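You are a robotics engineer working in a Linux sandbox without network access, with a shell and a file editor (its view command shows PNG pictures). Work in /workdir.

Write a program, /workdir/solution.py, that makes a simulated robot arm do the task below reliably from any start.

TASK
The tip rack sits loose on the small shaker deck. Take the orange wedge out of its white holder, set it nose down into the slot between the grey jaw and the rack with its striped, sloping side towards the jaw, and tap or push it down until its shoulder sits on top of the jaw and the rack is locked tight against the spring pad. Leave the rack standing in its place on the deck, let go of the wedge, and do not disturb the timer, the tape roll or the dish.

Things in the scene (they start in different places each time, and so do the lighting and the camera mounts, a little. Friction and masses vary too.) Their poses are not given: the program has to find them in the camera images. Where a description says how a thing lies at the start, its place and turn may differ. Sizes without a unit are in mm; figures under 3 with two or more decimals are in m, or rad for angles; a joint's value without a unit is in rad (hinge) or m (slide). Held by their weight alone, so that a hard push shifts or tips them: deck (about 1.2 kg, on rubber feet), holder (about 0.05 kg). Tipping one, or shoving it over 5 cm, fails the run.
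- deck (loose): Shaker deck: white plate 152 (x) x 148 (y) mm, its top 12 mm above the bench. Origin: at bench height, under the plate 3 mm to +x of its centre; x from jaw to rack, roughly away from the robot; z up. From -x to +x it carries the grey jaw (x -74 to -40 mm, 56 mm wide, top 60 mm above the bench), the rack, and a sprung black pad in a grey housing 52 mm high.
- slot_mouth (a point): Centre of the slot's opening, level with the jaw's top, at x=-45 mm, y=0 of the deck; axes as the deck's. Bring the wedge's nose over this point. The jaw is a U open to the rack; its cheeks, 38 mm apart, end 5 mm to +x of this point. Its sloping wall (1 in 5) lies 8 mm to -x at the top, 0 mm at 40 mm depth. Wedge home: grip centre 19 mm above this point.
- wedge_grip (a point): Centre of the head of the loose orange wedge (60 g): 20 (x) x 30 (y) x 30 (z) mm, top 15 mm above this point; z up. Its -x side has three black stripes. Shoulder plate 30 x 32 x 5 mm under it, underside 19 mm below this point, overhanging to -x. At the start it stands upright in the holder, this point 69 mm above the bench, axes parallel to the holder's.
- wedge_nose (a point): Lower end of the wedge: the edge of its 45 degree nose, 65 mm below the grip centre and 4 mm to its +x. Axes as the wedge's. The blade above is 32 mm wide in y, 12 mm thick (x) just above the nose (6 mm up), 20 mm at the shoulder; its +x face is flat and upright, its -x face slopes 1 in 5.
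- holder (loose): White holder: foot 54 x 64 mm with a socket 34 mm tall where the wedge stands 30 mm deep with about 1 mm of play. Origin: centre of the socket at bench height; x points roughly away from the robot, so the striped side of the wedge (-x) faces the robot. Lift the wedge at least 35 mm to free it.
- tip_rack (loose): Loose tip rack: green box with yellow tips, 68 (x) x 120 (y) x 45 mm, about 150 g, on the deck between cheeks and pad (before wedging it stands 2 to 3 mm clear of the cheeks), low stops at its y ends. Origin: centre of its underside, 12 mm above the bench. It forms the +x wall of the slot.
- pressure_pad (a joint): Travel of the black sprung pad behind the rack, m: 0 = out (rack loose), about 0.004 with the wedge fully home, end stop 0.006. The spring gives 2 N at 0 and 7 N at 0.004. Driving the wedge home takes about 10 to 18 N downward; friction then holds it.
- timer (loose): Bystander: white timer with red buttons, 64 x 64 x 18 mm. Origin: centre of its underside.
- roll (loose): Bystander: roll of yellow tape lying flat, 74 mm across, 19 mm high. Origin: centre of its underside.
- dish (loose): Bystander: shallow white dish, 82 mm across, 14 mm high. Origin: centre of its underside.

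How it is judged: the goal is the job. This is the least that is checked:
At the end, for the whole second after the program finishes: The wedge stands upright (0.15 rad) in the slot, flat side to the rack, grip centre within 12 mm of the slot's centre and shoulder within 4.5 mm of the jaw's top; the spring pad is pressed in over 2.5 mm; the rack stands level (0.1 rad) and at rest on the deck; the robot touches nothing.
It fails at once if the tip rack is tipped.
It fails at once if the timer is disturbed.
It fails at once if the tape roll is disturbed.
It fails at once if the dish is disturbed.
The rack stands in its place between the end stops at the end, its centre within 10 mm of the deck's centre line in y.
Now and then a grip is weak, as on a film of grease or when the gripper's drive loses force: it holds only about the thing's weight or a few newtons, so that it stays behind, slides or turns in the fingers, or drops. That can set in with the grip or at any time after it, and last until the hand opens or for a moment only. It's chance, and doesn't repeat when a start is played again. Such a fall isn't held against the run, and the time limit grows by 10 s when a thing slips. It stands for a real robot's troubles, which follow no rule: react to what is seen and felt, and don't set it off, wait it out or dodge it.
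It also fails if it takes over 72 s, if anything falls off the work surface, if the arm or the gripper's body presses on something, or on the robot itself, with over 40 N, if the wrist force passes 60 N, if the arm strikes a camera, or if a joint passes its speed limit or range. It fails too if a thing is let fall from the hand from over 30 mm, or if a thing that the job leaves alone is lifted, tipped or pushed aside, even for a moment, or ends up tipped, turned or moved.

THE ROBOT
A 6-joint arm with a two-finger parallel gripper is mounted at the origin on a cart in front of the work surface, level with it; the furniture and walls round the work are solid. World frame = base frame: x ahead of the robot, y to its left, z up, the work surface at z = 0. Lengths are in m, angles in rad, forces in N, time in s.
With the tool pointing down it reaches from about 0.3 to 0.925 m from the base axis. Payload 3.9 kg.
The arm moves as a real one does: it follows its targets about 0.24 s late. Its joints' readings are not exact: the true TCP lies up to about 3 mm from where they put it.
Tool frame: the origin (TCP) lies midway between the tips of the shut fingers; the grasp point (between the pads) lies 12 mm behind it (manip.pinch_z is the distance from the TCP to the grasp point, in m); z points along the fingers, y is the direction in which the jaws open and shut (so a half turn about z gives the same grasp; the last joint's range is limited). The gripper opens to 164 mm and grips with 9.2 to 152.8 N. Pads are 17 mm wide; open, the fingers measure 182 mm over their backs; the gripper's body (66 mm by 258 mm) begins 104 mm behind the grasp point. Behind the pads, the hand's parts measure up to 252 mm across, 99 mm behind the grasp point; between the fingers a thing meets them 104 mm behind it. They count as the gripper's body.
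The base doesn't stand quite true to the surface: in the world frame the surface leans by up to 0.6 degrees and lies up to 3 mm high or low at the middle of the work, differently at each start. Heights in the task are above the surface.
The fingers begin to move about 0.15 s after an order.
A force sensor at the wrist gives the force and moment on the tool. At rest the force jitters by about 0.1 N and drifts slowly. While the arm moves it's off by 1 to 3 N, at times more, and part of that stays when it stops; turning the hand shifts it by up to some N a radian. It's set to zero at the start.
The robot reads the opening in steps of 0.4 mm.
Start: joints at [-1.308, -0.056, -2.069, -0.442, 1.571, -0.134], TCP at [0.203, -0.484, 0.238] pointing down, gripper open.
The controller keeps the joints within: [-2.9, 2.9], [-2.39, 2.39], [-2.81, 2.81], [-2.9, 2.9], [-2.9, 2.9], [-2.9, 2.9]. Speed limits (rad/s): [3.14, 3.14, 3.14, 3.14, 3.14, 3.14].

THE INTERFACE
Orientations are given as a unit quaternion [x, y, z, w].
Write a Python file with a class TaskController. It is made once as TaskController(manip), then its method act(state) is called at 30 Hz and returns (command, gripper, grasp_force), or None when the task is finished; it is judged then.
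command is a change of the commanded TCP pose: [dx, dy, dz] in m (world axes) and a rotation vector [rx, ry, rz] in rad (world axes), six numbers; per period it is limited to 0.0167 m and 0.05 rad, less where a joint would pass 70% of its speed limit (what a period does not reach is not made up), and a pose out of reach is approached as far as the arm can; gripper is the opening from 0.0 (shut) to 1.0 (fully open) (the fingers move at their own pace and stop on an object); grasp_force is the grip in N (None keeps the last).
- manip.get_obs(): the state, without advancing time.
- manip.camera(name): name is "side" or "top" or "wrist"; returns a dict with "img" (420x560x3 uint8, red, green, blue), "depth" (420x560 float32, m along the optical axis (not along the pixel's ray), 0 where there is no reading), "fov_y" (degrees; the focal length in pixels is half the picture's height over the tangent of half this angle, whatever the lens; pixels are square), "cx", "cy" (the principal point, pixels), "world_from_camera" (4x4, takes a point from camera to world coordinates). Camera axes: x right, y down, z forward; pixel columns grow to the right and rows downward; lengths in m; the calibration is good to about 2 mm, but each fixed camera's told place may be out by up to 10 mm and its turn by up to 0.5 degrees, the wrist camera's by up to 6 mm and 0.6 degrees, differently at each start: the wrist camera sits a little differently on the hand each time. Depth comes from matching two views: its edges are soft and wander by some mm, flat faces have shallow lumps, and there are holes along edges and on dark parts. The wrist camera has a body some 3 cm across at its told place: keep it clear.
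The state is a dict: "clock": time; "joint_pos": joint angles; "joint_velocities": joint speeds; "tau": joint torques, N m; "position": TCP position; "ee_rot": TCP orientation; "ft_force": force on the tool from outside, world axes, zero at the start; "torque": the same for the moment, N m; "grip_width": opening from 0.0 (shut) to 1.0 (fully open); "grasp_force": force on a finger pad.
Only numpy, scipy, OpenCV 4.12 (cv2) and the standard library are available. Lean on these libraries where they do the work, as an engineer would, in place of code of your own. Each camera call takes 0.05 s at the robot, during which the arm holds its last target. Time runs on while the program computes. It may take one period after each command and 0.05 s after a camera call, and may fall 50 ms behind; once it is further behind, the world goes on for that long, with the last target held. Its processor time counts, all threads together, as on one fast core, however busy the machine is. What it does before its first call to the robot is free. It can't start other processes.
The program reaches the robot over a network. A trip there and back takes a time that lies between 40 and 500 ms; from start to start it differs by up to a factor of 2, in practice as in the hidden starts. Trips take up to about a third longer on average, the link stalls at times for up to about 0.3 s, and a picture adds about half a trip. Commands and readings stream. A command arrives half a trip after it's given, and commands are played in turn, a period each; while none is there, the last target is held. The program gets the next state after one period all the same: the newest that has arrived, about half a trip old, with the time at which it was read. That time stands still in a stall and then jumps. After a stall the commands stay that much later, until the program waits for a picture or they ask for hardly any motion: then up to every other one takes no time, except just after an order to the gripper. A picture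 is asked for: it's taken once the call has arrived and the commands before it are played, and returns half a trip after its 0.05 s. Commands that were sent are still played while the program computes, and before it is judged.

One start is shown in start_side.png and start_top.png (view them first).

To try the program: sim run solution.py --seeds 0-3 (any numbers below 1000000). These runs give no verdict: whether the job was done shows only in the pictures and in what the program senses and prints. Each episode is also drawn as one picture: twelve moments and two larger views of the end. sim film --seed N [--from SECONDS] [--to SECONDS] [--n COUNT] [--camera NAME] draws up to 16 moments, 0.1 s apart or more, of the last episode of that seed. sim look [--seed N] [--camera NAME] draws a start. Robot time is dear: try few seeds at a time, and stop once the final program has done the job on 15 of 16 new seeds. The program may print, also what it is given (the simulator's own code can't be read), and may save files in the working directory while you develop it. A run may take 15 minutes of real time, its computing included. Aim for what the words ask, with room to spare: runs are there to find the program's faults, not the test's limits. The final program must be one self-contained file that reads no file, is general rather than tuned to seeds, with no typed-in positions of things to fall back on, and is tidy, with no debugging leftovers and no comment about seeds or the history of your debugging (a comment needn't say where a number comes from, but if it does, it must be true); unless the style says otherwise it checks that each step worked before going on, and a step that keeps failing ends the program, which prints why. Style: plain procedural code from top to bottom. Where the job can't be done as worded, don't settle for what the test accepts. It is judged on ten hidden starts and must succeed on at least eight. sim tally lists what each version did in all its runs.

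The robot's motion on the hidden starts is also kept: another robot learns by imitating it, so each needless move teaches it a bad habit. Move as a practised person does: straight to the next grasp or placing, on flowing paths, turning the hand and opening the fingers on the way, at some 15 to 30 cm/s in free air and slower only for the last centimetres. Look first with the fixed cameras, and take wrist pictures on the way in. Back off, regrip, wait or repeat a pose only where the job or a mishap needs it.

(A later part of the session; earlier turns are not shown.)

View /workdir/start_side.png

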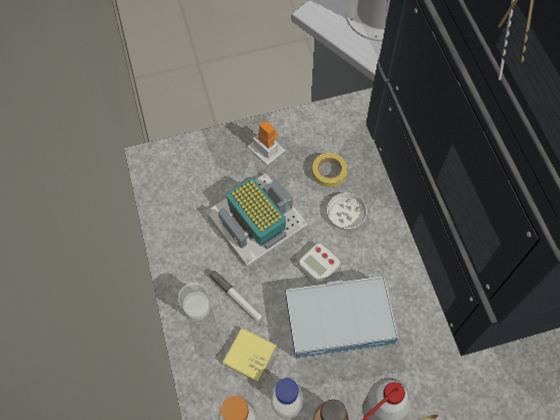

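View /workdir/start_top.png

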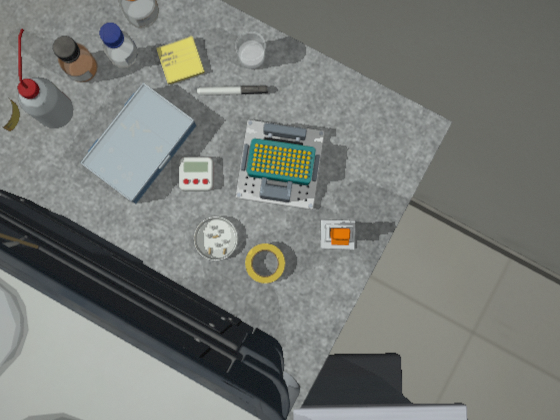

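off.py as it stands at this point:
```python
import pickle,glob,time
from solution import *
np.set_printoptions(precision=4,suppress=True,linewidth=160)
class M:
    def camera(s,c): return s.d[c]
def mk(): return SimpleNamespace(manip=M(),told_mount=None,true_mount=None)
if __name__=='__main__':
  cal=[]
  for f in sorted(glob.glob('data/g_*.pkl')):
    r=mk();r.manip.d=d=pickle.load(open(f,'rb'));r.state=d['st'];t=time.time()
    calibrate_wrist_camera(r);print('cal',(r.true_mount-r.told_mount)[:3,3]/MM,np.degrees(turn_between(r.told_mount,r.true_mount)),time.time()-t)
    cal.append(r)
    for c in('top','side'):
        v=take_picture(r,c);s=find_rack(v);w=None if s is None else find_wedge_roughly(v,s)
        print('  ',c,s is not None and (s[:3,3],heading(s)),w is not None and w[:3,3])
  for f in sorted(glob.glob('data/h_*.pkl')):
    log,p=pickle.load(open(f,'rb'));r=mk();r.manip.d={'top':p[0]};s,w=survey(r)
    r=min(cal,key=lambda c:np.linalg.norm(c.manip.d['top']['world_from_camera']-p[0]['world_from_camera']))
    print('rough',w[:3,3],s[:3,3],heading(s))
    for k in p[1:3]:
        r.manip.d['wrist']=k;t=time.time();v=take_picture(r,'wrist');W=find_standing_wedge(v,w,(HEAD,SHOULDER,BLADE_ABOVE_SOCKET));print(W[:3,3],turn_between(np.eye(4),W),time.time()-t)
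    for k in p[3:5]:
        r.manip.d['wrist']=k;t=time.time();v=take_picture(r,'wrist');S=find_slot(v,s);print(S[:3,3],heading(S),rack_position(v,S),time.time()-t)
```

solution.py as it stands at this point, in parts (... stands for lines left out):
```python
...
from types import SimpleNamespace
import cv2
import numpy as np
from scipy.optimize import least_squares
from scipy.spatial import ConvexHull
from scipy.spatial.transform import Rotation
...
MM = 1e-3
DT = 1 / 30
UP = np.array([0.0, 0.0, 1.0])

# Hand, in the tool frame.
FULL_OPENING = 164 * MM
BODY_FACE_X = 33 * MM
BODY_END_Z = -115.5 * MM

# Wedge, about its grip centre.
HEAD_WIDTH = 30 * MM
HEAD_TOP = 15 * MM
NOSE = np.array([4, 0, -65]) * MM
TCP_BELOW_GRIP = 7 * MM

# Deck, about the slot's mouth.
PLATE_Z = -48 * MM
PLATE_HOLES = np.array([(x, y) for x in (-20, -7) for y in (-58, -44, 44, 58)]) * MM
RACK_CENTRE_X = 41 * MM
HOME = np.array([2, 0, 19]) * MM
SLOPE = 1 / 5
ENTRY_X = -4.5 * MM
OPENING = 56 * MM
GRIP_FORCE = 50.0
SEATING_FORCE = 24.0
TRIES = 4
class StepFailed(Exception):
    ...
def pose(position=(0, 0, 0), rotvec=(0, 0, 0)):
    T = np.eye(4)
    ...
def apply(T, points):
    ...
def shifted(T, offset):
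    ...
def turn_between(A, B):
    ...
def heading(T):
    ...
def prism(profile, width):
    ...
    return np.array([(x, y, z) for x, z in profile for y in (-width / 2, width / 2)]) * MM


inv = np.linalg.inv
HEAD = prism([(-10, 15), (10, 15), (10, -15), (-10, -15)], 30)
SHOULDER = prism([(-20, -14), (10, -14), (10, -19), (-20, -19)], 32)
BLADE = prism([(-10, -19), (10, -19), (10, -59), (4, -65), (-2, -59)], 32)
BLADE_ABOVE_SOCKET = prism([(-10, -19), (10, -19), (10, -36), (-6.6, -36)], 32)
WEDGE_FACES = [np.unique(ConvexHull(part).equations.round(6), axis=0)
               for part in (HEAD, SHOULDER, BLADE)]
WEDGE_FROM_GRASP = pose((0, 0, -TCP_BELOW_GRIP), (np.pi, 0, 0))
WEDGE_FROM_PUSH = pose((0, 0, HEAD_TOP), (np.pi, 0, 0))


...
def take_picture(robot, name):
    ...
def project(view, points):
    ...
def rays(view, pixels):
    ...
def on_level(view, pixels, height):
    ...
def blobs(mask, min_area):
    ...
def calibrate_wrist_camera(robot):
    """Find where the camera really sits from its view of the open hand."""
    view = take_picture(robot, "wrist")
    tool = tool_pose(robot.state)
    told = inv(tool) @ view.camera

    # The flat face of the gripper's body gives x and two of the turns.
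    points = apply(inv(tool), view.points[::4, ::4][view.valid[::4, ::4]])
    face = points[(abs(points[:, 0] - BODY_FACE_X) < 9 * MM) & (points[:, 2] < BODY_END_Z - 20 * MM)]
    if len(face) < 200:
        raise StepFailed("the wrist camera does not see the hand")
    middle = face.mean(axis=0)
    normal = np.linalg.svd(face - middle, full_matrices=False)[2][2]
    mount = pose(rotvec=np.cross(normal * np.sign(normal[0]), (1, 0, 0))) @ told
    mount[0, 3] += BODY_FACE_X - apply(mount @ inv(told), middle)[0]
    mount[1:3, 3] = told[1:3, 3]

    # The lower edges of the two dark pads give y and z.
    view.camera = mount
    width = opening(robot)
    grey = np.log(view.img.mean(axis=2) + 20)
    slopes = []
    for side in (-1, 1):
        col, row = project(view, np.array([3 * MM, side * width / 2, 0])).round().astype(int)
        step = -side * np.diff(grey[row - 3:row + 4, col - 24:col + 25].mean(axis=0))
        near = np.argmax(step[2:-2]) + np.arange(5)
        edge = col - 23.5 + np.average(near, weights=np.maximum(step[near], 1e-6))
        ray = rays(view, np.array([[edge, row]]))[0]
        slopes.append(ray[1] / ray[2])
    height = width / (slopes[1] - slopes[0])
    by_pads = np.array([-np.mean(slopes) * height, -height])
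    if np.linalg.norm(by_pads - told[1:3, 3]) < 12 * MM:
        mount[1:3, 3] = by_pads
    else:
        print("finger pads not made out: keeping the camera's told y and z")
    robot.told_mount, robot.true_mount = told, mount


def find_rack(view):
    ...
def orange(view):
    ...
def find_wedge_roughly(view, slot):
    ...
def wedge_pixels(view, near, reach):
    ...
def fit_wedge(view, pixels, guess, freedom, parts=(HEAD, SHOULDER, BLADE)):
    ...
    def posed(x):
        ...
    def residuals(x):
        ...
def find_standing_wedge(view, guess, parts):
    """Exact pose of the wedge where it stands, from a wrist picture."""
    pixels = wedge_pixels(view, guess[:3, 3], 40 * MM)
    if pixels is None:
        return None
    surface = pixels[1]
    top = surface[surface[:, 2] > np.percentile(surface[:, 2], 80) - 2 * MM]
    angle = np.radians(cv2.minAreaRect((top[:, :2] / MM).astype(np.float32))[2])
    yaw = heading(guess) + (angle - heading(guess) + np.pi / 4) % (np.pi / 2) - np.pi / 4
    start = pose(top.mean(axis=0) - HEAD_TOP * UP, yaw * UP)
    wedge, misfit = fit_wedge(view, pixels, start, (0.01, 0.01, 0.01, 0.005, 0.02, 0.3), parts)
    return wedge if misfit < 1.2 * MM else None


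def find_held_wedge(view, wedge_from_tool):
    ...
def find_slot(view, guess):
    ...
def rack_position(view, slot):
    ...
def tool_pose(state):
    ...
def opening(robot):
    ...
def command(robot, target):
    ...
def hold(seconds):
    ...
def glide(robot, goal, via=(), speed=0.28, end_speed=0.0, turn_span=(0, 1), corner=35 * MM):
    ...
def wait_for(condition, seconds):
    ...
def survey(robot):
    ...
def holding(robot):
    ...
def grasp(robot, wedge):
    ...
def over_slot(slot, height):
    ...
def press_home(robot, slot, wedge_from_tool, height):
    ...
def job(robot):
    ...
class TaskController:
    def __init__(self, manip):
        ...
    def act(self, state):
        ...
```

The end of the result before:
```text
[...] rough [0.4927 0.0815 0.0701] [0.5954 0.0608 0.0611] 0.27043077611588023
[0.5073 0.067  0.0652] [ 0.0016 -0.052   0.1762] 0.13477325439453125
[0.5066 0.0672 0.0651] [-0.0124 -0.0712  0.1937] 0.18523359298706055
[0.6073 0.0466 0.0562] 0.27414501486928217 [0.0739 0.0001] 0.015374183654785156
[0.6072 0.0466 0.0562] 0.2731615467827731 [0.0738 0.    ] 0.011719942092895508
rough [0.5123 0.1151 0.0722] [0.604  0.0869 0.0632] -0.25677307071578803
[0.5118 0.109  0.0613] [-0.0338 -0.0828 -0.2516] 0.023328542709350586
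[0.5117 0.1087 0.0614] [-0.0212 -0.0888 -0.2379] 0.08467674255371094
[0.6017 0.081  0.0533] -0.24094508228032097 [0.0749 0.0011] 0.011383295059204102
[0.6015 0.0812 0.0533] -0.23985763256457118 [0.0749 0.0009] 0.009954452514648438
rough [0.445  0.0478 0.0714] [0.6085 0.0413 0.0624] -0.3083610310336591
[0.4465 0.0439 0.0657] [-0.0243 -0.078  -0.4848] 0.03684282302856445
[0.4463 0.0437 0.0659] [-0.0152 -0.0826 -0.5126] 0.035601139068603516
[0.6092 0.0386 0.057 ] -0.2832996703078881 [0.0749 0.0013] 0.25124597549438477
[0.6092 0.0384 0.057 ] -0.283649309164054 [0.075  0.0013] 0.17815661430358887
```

```bash
cd /workdir; cat > v.py <<'E'
from off import *
def overlay(v,W,parts=(HEAD,SHOULDER,BLADE),half=50,z=6):
    c=project(v,apply(W,np.array([0,0,-.015]))).round().astype(int)-half;c=np.clip(c,0,[560-2*half,420-2*half])
    im=cv2.resize(cv2.convertScaleAbs(v.img[c[1]:c[1]+2*half,c[0]:c[0]+2*half,::-1],alpha=1.3),None,fx=z,fy=z,interpolation=cv2.INTER_CUBIC)
    for p in parts:
        q=((project(v,apply(W,p))-c+.5)*z).round().astype(np.int32)
        cv2.polylines(im,[q[::2].copy(),q[1::2].copy()],True,(0,255,0))
        for i in range(0,len(q),2): cv2.line(im,tuple(q[i]),tuple(q[i+1]),(0,255,0))
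    return im
if __name__=='__main__':
  cal=[];ims=[]
  for f in sorted(glob.glob('data/g_*.pkl')):
    r=mk();r.manip.d=d=pickle.load(open(f,'rb'));r.state=d['st'];t=time.process_time()
    calibrate_wrist_camera(r);cal.append(r);print(time.process_time()-t)
  for f in sorted(glob.glob('data/h_*.pkl')):
    log,p=pickle.load(open(f,'rb'));r=mk();r.manip.d={'top':p[0]};s,w=survey(r)
    r=min(cal,key=lambda c:np.linalg.norm(c.manip.d['top']['world_from_camera']-p[0]['world_from_camera']))
    print(r.true_mount[:3,3])
    for k in (p[2],p[4]):
        q=mk();q.manip.d={'wrist':k};q.state=k['st'];calibrate_wrist_camera(q);print(q.true_mount[:3,3])
    r.manip.d['wrist']=p[2];v=take_picture(r,'wrist');W=find_standing_wedge(v,w,(HEAD,SHOULDER,BLADE_ABOVE_SOCKET))
    ims.append(overlay(v,W,(HEAD,SHOULDER,BLADE_ABOVE_SOCKET)))
  cv2.imwrite('a.png',np.hstack(ims))
E
OMP_NUM_THREADS=1 python3 v.py
```

View /workdir/a.png

```text
0.020803530999999986
0.016291814999999987
0.015219265000000037
0.39031993499999995
0.21125976800000013
0.349130414
[ 0.0737 -0.0057 -0.2292]
[ 0.0737 -0.0059 -0.2288]
[ 0.0736 -0.0058 -0.226 ]
[ 0.0761 -0.0121 -0.2299]
[ 0.0761 -0.0118 -0.2273]
finger pads not made out: keeping the camera's told y and z
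[ 0.0762 -0.0101 -0.234 ]
[ 0.0747 -0.0111 -0.2278]
[ 0.0747 -0.0111 -0.2271]
finger pads not made out: keeping the camera's told y and z
[ 0.0748 -0.0101 -0.2341]
```

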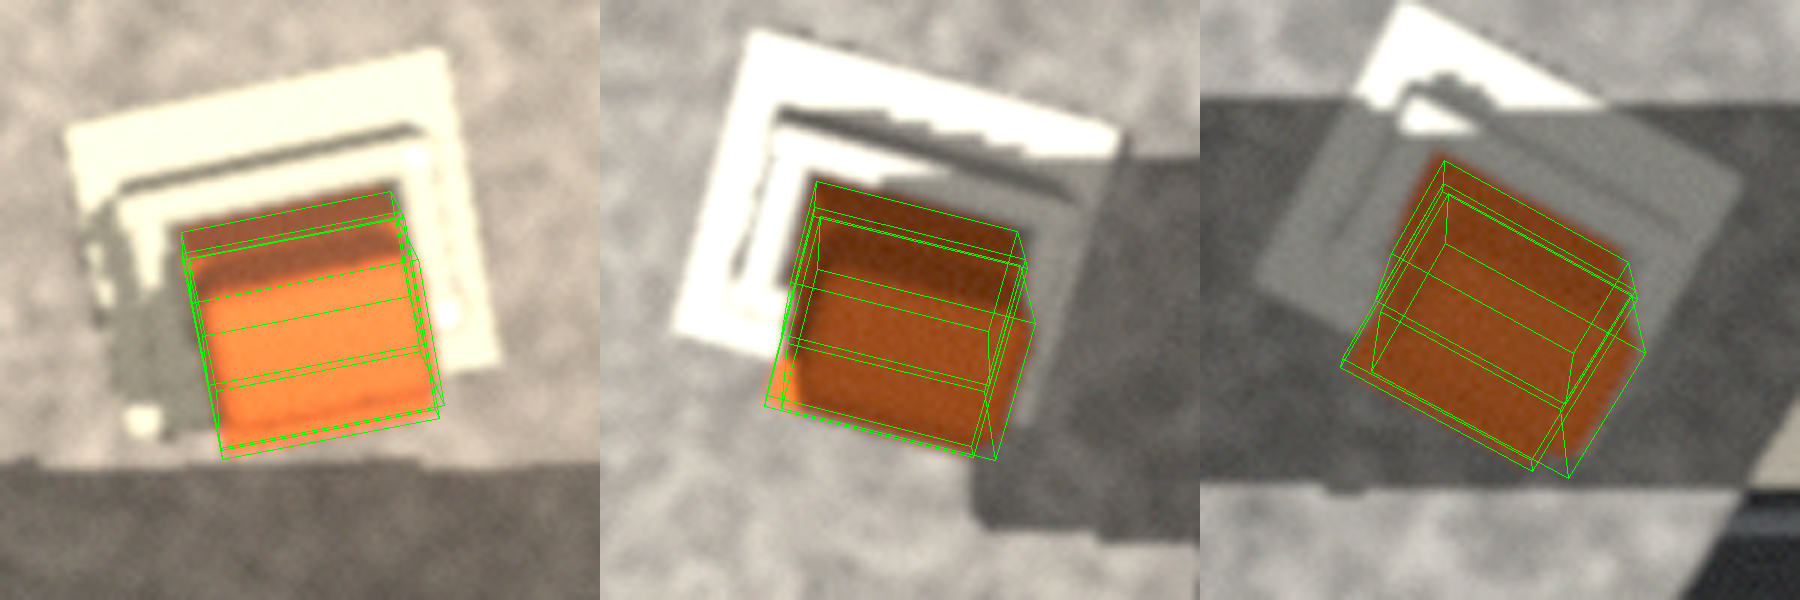

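```bash
cd /workdir; python3 - <<'E'
s=open('solution.py').read()
s=s.replace("BODY_END_Z = -115.5 * MM\n","BODY_END_Z = -115.5 * MM\nPAD_EDGE_Z = -3.5 * MM\n")
s=s.replace("* height, -height])","* height, PAD_EDGE_Z - height])")
s=s.replace("(10, -36), (-6.6, -36)]","(10, -46), (-4.6, -46)]")
s=s.replace("(0.01, 0.01, 0.01, 0.005, 0.02, 0.3)","(0.01, 0.01, 0.01, 0.002, 0.004, 0.3)")
open('solution.py','w').write(s)
E
OMP_NUM_THREADS=1 python3 v.py >/dev/null; OMP_NUM_THREADS=1 python3 off.py | tail -15; cat solution.py tail.py > dev.py; sim run dev.py --seeds 0-1
```

View /workdir/a.png

```text
rough [0.4927 0.0815 0.0701] [0.5954 0.0608 0.0611] 0.27043077611588023
[0.5075 0.067  0.0687] [ 0.0006 -0.0169  0.1841] 0.0373079776763916
[0.5069 0.0671 0.0686] [-0.0004 -0.0259  0.2044] 0.0317692756652832
[0.6073 0.0466 0.0597] 0.2741450156445389 [0.0739 0.0001] 0.015408754348754883
[0.6072 0.0466 0.0597] 0.2731615418866044 [0.0738 0.    ] 0.015257596969604492
rough [0.5123 0.1151 0.0722] [0.604  0.0869 0.0632] -0.25677307071578803
[0.5122 0.1086 0.0648] [-0.0065 -0.0292 -0.2586] 0.03137326240539551
[0.5121 0.1083 0.0649] [-0.0059 -0.0295 -0.2322] 0.02939581871032715
[0.6017 0.081  0.0568] -0.24094508188042338 [0.0749 0.0011] 0.013974905014038086
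[0.6015 0.0812 0.0568] -0.23985763722547507 [0.0749 0.0009] 0.014121532440185547
rough [0.445  0.0478 0.0714] [0.6085 0.0413 0.0624] -0.3083610310336591
[0.4467 0.0436 0.0692] [-0.0087 -0.0317 -0.4837] 0.03725266456604004
[0.4466 0.0432 0.0694] [-0.0064 -0.0347 -0.5087] 0.03984880447387695
[0.6092 0.0386 0.0605] -0.2832996715819097 [0.0749 0.0013] 0.02420353889465332
[0.6092 0.0385 0.0605] -0.28364931005773464 [0.075  0.0013] 0.03731393814086914
seed 0: ran (13.73 s, 0.07 s of it while the program computed)
  peaks (forces smoothed over 0.04 s; joint_speed as a share of its limit): {'wrist_N': 31.58, 'joint_speed': 0.32}
  printed:
    wedge [0.4464 0.0435 0.0692] -0.48642267515784765
    grasp True 0.02983908326222114
    held [-0.1358  0.1546 -5.8991] [-0.     0.013  0.   ]
    slot [0.6093 0.0384 0.0606] -0.2853197454938749 [0.075  0.0013]
    press -0.004719958980032756 [-15.0592  -2.3846  24.5816]
    end [-0.2639 -0.2452 -0.1336] [0.0791 0.0013]
    [ 1.072   1.1736 18.3244] [-0.0017 -0.0048  0.0266]
    data/r_1799216906632.pkl
seed 1: ran (12.87 s, 0.06 s of it while the program computed)
  peaks (forces smoothed over 0.04 s; joint_speed as a share of its limit): {'wrist_N': 31.0, 'joint_speed': 0.22}
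  printed:
    wedge [0.5074 0.067  0.0686] 0.19821176484398584
    grasp True 0.02983908326222114
    held [ 0.4351  0.0165 -5.7134] [-0.0004  0.0114  0.0003]
    slot [0.6075 0.0466 0.0593] 0.27347078972208694 [0.0739 0.0002]
    press -0.004453292313366089 [-13.1863   2.9044  24.0302]
    end [-0.2499 -0.1666  0.0052] [0.0784 0.0001]
    [ 1.6124 -0.6461 18.4064] [-0.0003 -0.0008 -0.0089]
    data/r_1799216903427.pkl
seed 0 drawn, picture: /workdir/pics/film_11_0.png
seed 1 drawn, picture: /workdir/pics/film_11_1.png
2 run
```

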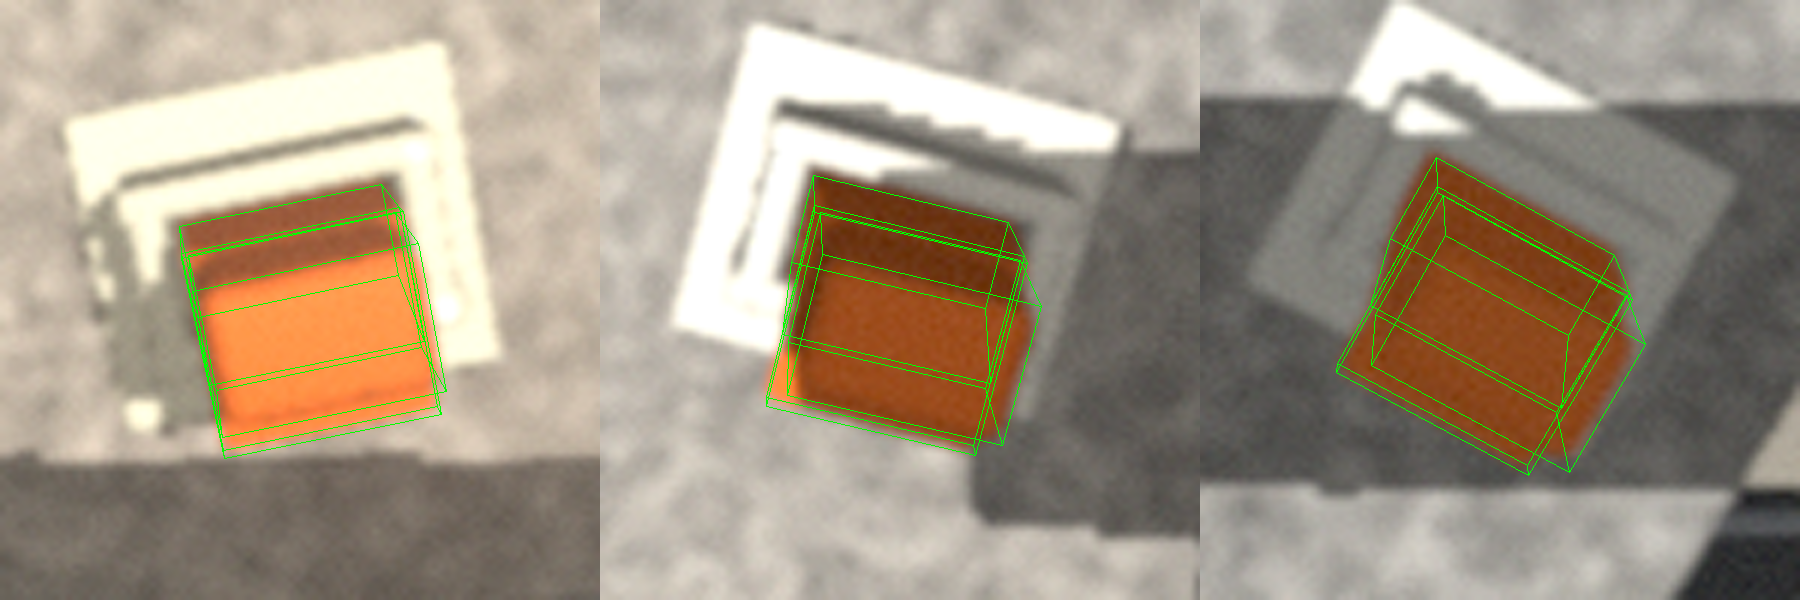

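```bash
cd /workdir; cat > tr.py <<'E'
import sys
from v import *
log,pics=pickle.load(open(sys.argv[1],'rb'));a,b,n=float(sys.argv[2]),float(sys.argv[3]),int(sys.argv[4])
print([(c,round(log[min(i,len(log)-1)][0]['clock'],2)) for c,i,k in pics])
for st,T,o in log[::n]:
    if a<=st['clock']<=b:
        R=T[:3,:3]@np.diag([1,-1,-1])
        print('%.2f'%st['clock'],(T[:3,3]*1e3).round(1),((st['position']-T[:3,3])@R*1e3).round(1),'F',(st['ft_force']@R).round(1),'M',(st['torque']@R).round(2),'w %.1f %.0f g %.1f'%(st['grip_width']*164,o*1e3,st['grasp_force']))
r=mk();r.state=log[0][0];w=[k for c,i,k in pics if c=='wrist'];r.manip.d={'wrist':w[0]};calibrate_wrist_camera(r)
ims=[k['img'][:300,130:450,::-1] for k in w[1:]][:6]
cv2.imwrite('a.png',cv2.resize(np.hstack(ims),None,fx=2,fy=2,interpolation=cv2.INTER_CUBIC))
E
python3 tr.py data/r_1799216906632.pkl 3 14 3
```

View /workdir/a.png

View /workdir/pics/film_11_0.png

```text
[('top', 0.0), ('wrist', 0.0), ('wrist', 2.81), ('wrist', 6.41), ('wrist', 12.22)]
3.05 [445.1  47.7 133.1] [-5.3 -8.   4.5] F [-0.6  0.1 -0. ] M [ 0.09 -0.03  0.01] w 56.1 56 g 0.0
3.14 [445.2  47.3 130. ] [-2.7 -3.5  6.2] F [-1.1 -0.2 -0.3] M [0.03 0.01 0.02] w 56.1 56 g 0.0
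3.25 [445.4  46.7 124.9] [-1.2 -0.8 10.3] F [-1.1 -0.4  0.4] M [0.01 0.01 0.01] w 56.1 56 g 0.0
3.34 [445.7  45.9 118.5] [-0.2  0.5 15.8] F [-1.1 -0.7  0.1] M [0.   0.03 0.02] w 56.1 56 g 0.0
3.45 [446.   45.2 112.2] [ 0.4  1.4 19.5] F [-1.5 -0.6  1.2] M [-0.01  0.04  0.02] w 56.1 56 g 0.0
3.54 [446.2  44.5 105.8] [ 0.   1.9 21.6] F [-0.7 -0.8 -1.1] M [-0.02  0.05  0.03] w 56.1 56 g 0.0
3.64 [446.4  44.   99.5] [-0.   2.1 22.6] F [-1.7 -1.1 -1.3] M [-0.02  0.06  0.02] w 56.1 56 g 0.0
3.74 [446.5  43.7  93.1] [ 0.1  2.  23. ] F [-1.1 -1.2 -0.1] M [-0.03  0.07  0.01] w 56.1 56 g 0.0
3.85 [446.6  43.4  86.7] [ 0.5  1.5 22.6] F [-0.1 -0.5  0.3] M [-0.03  0.08  0.02] w 56.1 56 g 0.0
3.95 [446.6  43.3  80.3] [ 1.   1.  22.6] F [-1.1 -0.2 -0.5] M [-0.04  0.09  0.01] w 56.1 56 g 0.0
4.05 [446.6  43.3  73.9] [ 1.3  0.6 22.6] F [-0.7 -0.4  0.1] M [-0.01  0.1  -0.  ] w 56.1 56 g 0.0
4.15 [446.6  43.3  68.6] [ 1.5  0.4 21.6] F [-0.4 -0.7 -0.4] M [0.   0.11 0.  ] w 56.1 56 g 0.0
4.25 [446.6  43.3  64.8] [ 1.6  0.3 19. ] F [-0.2 -0.9  0.5] M [-0.01  0.09  0.  ] w 56.1 56 g 0.0
4.35 [446.6  43.3  62.6] [ 1.4  0.2 15. ] F [-0.5 -1.  -1.1] M [-0.03  0.12  0.  ] w 56.1 56 g 0.0
4.45 [446.6  43.3  62.2] [ 1.2  0.1 10. ] F [-0.5  0.1 -0.9] M [-0.02  0.1   0.  ] w 56.1 56 g 0.0
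4.55 [446.6  43.3  62.2] [ 0.8 -0.1  5.7] F [-0.7  0.3 -0.7] M [-0.02  0.11  0.  ] w 56.1 0 g 0.0
4.64 [446.6  43.3  62.2] [ 0.6 -0.2  3.1] F [-0.6 -0.4 -0.5] M [-0.03  0.12  0.02] w 56.1 0 g 0.0
4.75 [446.6  43.3  62.2] [ 0.4 -0.2  1.6] F [-0.7 -0.7 -0. ] M [-0.01  0.11  0.01] w 56.1 0 g 0.0
4.84 [446.6  43.3  62.2] [ 0.4 -0.2  1. ] F [-0.8 -0.4 -0.1] M [-0.02  0.11  0.01] w 51.7 0 g 0.0
4.95 [446.6  43.3  62.2] [ 0.4 -0.2  0.7] F [-0.8 -0.3 -0.3] M [-0.03  0.11  0.01] w 37.4 0 g 0.0
5.05 [446.6  43.3  64.2] [ 0.3 -0.2 -1.4] F [-1.1 -0.4  0.4] M [ 0.02  0.18 -0.  ] w 29.8 0 g 49.9
5.15 [446.6  43.3  72.2] [ 0.1 -0.2 -9.4] F [-1.3 -0.5  0.9] M [-0.03  0.24  0.01] w 29.8 0 g 49.9
5.25 [446.6  43.3  86.2] [ -0.5  -0.2 -23.3] F [ 0.  -0.5 -0.4] M [ 0.1  -0.03  0.01] w 29.8 0 g 49.9
5.34 [446.6  43.3 105.6] [ -2.4  -0.9 -41.4] F [-1.3 -0.5 -2.3] M [-0.02  0.15  0.  ] w 29.8 0 g 49.9
5.44 [447.9  43.4 125.5] [ -4.   -1.4 -54.9] F [-0.9 -0.6 -1.6] M [-0.02  0.09  0.  ] w 29.8 0 g 49.9
5.54 [458.7  43.6 141.7] [-13.2  -6.6 -59.5] F [-1.  -0.2 -1.2] M [-0.01  0.11  0.  ] w 29.8 0 g 49.9
5.64 [477.8  44.1 146.5] [-28.9 -15.4 -48.2] F [-2.1 -1.1 -1.3] M [-0.04  0.16  0.02] w 29.8 0 g 49.9
5.75 [497.7  44.6 145.6] [-43.2 -22.3 -28.2] F [-1.5 -1.5  0.3] M [-0.07  0.26  0.01] w 29.8 0 g 49.9
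5.85 [517.7  45.  144.5] [-53.3 -25.3 -12.7] F [-1.6 -1.1  0.3] M [-0.05  0.25  0.  ] w 29.8 0 g 49.9
5.95 [537.7  45.5 143.4] [-59.  -25.5  -2.9] F [-0.3 -0.   1.3] M [-0.02  0.18  0.  ] w 29.8 0 g 49.9
6.04 [557.3  46.  142.3] [-63.5 -25.    1.3] F [-0.5 -0.6  0.4] M [-0.03  0.16  0.01] w 29.8 0 g 49.9
6.15 [573.2  46.3 141.4] [-60.  -22.2   3.1] F [-1.7 -0.1  0.3] M [0.01 0.11 0.02] w 29.8 0 g 49.9
6.24 [584.4  46.6 140.8] [-53.9 -19.6   3.4] F [-1.8 -0.9 -0.3] M [-0.    0.07 -0.  ] w 29.8 0 g 49.9
6.35 [590.6  46.7 140.4] [-40.5 -14.9   3. ] F [-0.8 -0.8  0.1] M [ 0.02 -0.02  0.01] w 29.8 0 g 49.9
6.62 [592.   46.4 140.1] [-8.9 -3.6  1.2] F [-0.4 -0.2 -0.7] M [ 0.03 -0.08  0.01] w 29.8 0 g 49.9
6.72 [594.6  45.1 138.8] [-7.5 -1.4  2.3] F [ 0.  -0.3 -0.5] M [ 0.01 -0.04  0.01] w 29.8 0 g 49.9
6.83 [599.2  42.8 136.5] [-10.1   0.4   4.3] F [-0.7 -0.4 -0.8] M [-0.01  0.02 -0.  ] w 29.8 0 g 49.9
6.92 [604.3  40.2 131.5] [-13.9   2.1   8.7] F [-1.9  0.  -0.2] M [0.02 0.07 0.01] w 29.8 0 g 49.9
7.02 [604.9  39.9 125. ] [-12.    2.3  14.3] F [-1.6 -0.4 -0.6] M [0.01 0.08 0.01] w 29.8 0 g 49.9
7.12 [604.9  39.9 120.3] [-7.7  1.6 16.7] F [-1.4  0.2  0.3] M [0.01 0.   0.01] w 29.8 0 g 49.9
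7.22 [604.9  39.9 115.3] [-4.1  0.6 17.3] F [-1.   0.1 -1. ] M [-0.02 -0.04  0.01] w 29.8 0 g 49.9
7.32 [604.9  39.9 110.3] [-2.   0.  17.4] F [-0.9 -0.4 -1.2] M [-0.04  0.03  0.  ] w 29.8 0 g 49.9
7.42 [605.1  39.8 105.3] [ 0.   0.1 18.2] F [-1.  -0.1 -0.4] M [-0.01 -0.06  0.01] w 29.8 0 g 49.9
7.53 [606.   39.6 100.3] [-0.7 -0.1 18.1] F [-0.7  0.1 -0.7] M [ 0.   -0.03 -0.  ] w 29.8 0 g 49.9
7.62 [607.   39.3  95.5] [-1.9 -0.2 18.1] F [-1.  -0.3 -1.1] M [-0.01 -0.    0.02] w 29.8 0 g 49.9
7.72 [607.8  39.1  91.4] [-2.5 -0.2 17.1] F [-1.  0. -1.] M [-0.01  0.    0.01] w 29.8 0 g 49.9
7.83 [608.4  38.9  88.1] [-2.5 -0.2 14.9] F [-1.5 -0.1 -0.8] M [-0.02  0.21  0.02] w 29.8 0 g 49.9
7.92 [608.9  38.7  85.4] [-2.7 -0.2 12.9] F [-4.1  0.8  0.1] M [-0.    0.86  0.05] w 29.8 0 g 49.9
8.02 [609.3  38.6  83.2] [-2.4 -0.2 10.7] F [-4.5 -0.8 -0. ] M [-0.01  1.11  0.06] w 29.8 0 g 49.9
8.12 [609.7  38.5  81.4] [-2.  -0.2  8.6] F [-5.9 -0.4  0.5] M [-0.    1.4   0.07] w 29.8 0 g 49.9
8.22 [609.9  38.4  80. ] [-1.7 -0.2  7.1] F [-6.7 -0.4  1. ] M [-0.01  1.64  0.09] w 29.8 0 g 49.9
8.32 [610.2  38.3  78.8] [-1.5 -0.2  6. ] F [-7.  -0.6  0.9] M [0.01 1.79 0.09] w 29.8 0 g 49.9
8.43 [610.4  38.3  77.8] [-1.3 -0.2  4.7] F [-7.4 -0.6  1. ] M [-0.    1.93  0.1 ] w 29.8 0 g 49.9
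8.53 [610.5  38.2  77.1] [-1.2 -0.1  3.8] F [-7.8 -0.2  0.6] M [-0.01  2.01  0.09] w 29.8 0 g 49.9
8.62 [610.6  38.2  76.4] [-1.1 -0.1  3.1] F [-7.7 -1.   0.6] M [-0.    2.08  0.1 ] w 29.8 0 g 49.9
8.72 [610.7  38.2  75.9] [-1.1 -0.1  2.5] F [-8.  -0.5  1.3] M [-0.    2.14  0.11] w 29.8 0 g 49.9
8.82 [610.8  38.2  75.5] [-1.  -0.1  1.9] F [-8.4 -0.2  0.6] M [0.01 2.2  0.11] w 29.8 0 g 49.9
8.93 [610.9  38.1  75.1] [-0.9 -0.1  1.6] F [-8.6 -0.5  1.4] M [0.01 2.24 0.1 ] w 29.8 0 g 49.9
9.03 [611.   38.1  74.7] [-0.9 -0.1  1.4] F [-8.8 -0.8  1.3] M [-0.01  2.29  0.11] w 29.8 0 g 49.9
9.12 [611.   38.1  74.3] [-0.9 -0.1  1.3] F [-9.  -0.9  1.1] M [-0.    2.32  0.11] w 29.8 0 g 49.9
9.22 [611.1  38.1  73.9] [-0.9 -0.   1.2] F [-9.1 -0.7  1.1] M [0.   2.34 0.1 ] w 29.8 0 g 49.9
9.32 [611.2  38.   73.5] [-1.  -0.   1.1] F [-9.  -0.3  1.5] M [0.01 2.36 0.11] w 29.8 0 g 49.9
9.43 [611.3  38.   73.1] [-0.9 -0.   1.2] F [-9.1 -0.4  1.4] M [-0.    2.39  0.1 ] w 29.8 0 g 49.9
9.53 [611.3  38.   72.7] [-1.  -0.   1.2] F [-9.  -0.4  1. ] M [0.01 2.4  0.11] w 29.8 0 g 49.9
9.62 [611.4  38.   72.3] [-1.  -0.   1.2] F [-8.9 -0.5  1.3] M [0.01 2.42 0.1 ] w 29.8 0 g 49.9
9.72 [611.5  38.   71.9] [-1.  -0.   1.2] F [-9.3 -0.7  1.1] M [0.   2.44 0.1 ] w 29.8 0 g 49.9
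9.82 [611.6  37.9  71.5] [-1.1  0.   1.3] F [-9.6 -0.9  2.8] M [-0.05  2.61  0.12] w 29.8 0 g 49.9
9.92 [611.6  37.9  71.1] [-0.8  0.   1.7] F [-10.7  -1.1   6.2] M [-0.1   2.92  0.12] w 29.8 0 g 49.9
10.02 [611.7  37.9  70.7] [-0.6  0.1  2. ] F [-12.1  -1.7   9.4] M [-0.2   3.27  0.11] w 29.8 0 g 49.9
10.12 [611.8  37.9  70.3] [-0.3  0.1  2.4] F [-12.8  -1.3  13.1] M [-0.25  3.63  0.12] w 29.8 0 g 49.9
10.22 [611.9  37.8  69.9] [-0.1  0.2  2.7] F [-14.2  -1.9  16.8] M [-0.36  4.02  0.11] w 29.8 0 g 49.9
10.32 [612.   37.8  69.5] [0.1 0.3 3. ] F [-15.1  -2.3  20.4] M [-0.45  4.44  0.1 ] w 29.8 0 g 49.9
10.43 [612.   37.8  69.1] [0.3 0.3 3.3] F [-15.   -2.4  22. ] M [-0.51  4.47  0.06] w 29.8 0 g 50.0
10.53 [612.1  37.8  69. ] [0.6 0.3 3.3] F [-15.1  -2.6  23.2] M [-0.59  4.35  0.05] w 29.8 0 g 50.0
10.62 [612.1  37.8  69. ] [0.9 0.3 3.2] F [-15.9  -2.9  26.1] M [-0.66  4.68  0.01] w 29.8 0 g 50.0
10.72 [612.1  37.8  69. ] [1.2 0.4 3. ] F [-13.1  -3.   25.3] M [-0.66  3.86 -0.02] w 29.8 0 g 50.0
10.82 [612.1  37.8  69. ] [1.4 0.3 2.9] F [-14.9  -3.1  27.5] M [-0.71  4.38  0.02] w 29.8 0 g 50.0
10.93 [612.1  37.8  69. ] [1.5 0.4 2.8] F [-14.7  -3.1  27.7] M [-0.74  4.3   0.04] w 29.8 0 g 50.0
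11.03 [612.1  37.8  69. ] [1.5 0.4 2.8] F [-15.   -3.1  28.2] M [-0.78  4.42  0.05] w 29.8 0 g 50.0
11.12 [612.1  37.8  69. ] [1.5 0.4 2.8] F [-13.1  -2.9  26.1] M [-0.66  3.81  0.05] w 29.8 0 g 50.0
11.22 [612.1  37.8  69. ] [1.6 0.4 2.8] F [-13.8  -2.8  26.6] M [-0.69  3.98  0.04] w 29.8 56 g 50.0
11.32 [612.1  37.8  69. ] [1.6 0.4 2.8] F [-13.6  -2.9  26.6] M [-0.69  3.94  0.04] w 29.8 56 g 50.0
11.43 [612.1  37.8  69. ] [1.6 0.3 2.7] F [-13.5  -2.9  26.7] M [-0.69  3.95  0.04] w 29.8 56 g 50.0
11.52 [612.1  37.8  70.8] [ 1.2  0.1 -0.3] F [-1.  -0.4 -0.5] M [-0.   -0.01  0.01] w 37.8 56 g 0.0
11.62 [612.1  37.8  78. ] [ 1.  -0.1 -8.1] F [-1.2 -0.4 -0.1] M [-0.01  0.    0.01] w 51.3 56 g 0.0
11.72 [612.   37.8  90.6] [  0.8  -0.2 -21. ] F [-0.6 -0.5  0.3] M [ 0.01 -0.05  0.  ] w 55.3 56 g 0.0
11.82 [609.5  38.5 107.5] [  2.3  -0.6 -37.3] F [-1.4 -0.8 -1.5] M [-0.02  0.01 -0.01] w 56.1 56 g 0.0
11.92 [603.1  40.4 120.5] [  9.   -0.6 -44.3] F [ 0.1 -0.2 -0.7] M [-0.   -0.02 -0.  ] w 56.1 56 g 0.0
12.03 [597.   42.2 128.6] [ 15.6  -0.6 -40.4] F [-0.1 -0.9 -1.3] M [-0.01 -0.08  0.  ] w 56.1 56 g 0.0
12.12 [593.4  43.3 133.2] [ 17.2  -1.  -31.4] F [ 0.6 -0.9 -0.2] M [-0.02 -0.08  0.01] w 56.1 56 g 0.0
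12.22 [592.9  43.4 134. ] [ 13.4  -1.  -19.6] F [-1.  -0.7  0.7] M [-0.02  0.01 -0.  ] w 56.1 56 g 0.0
```

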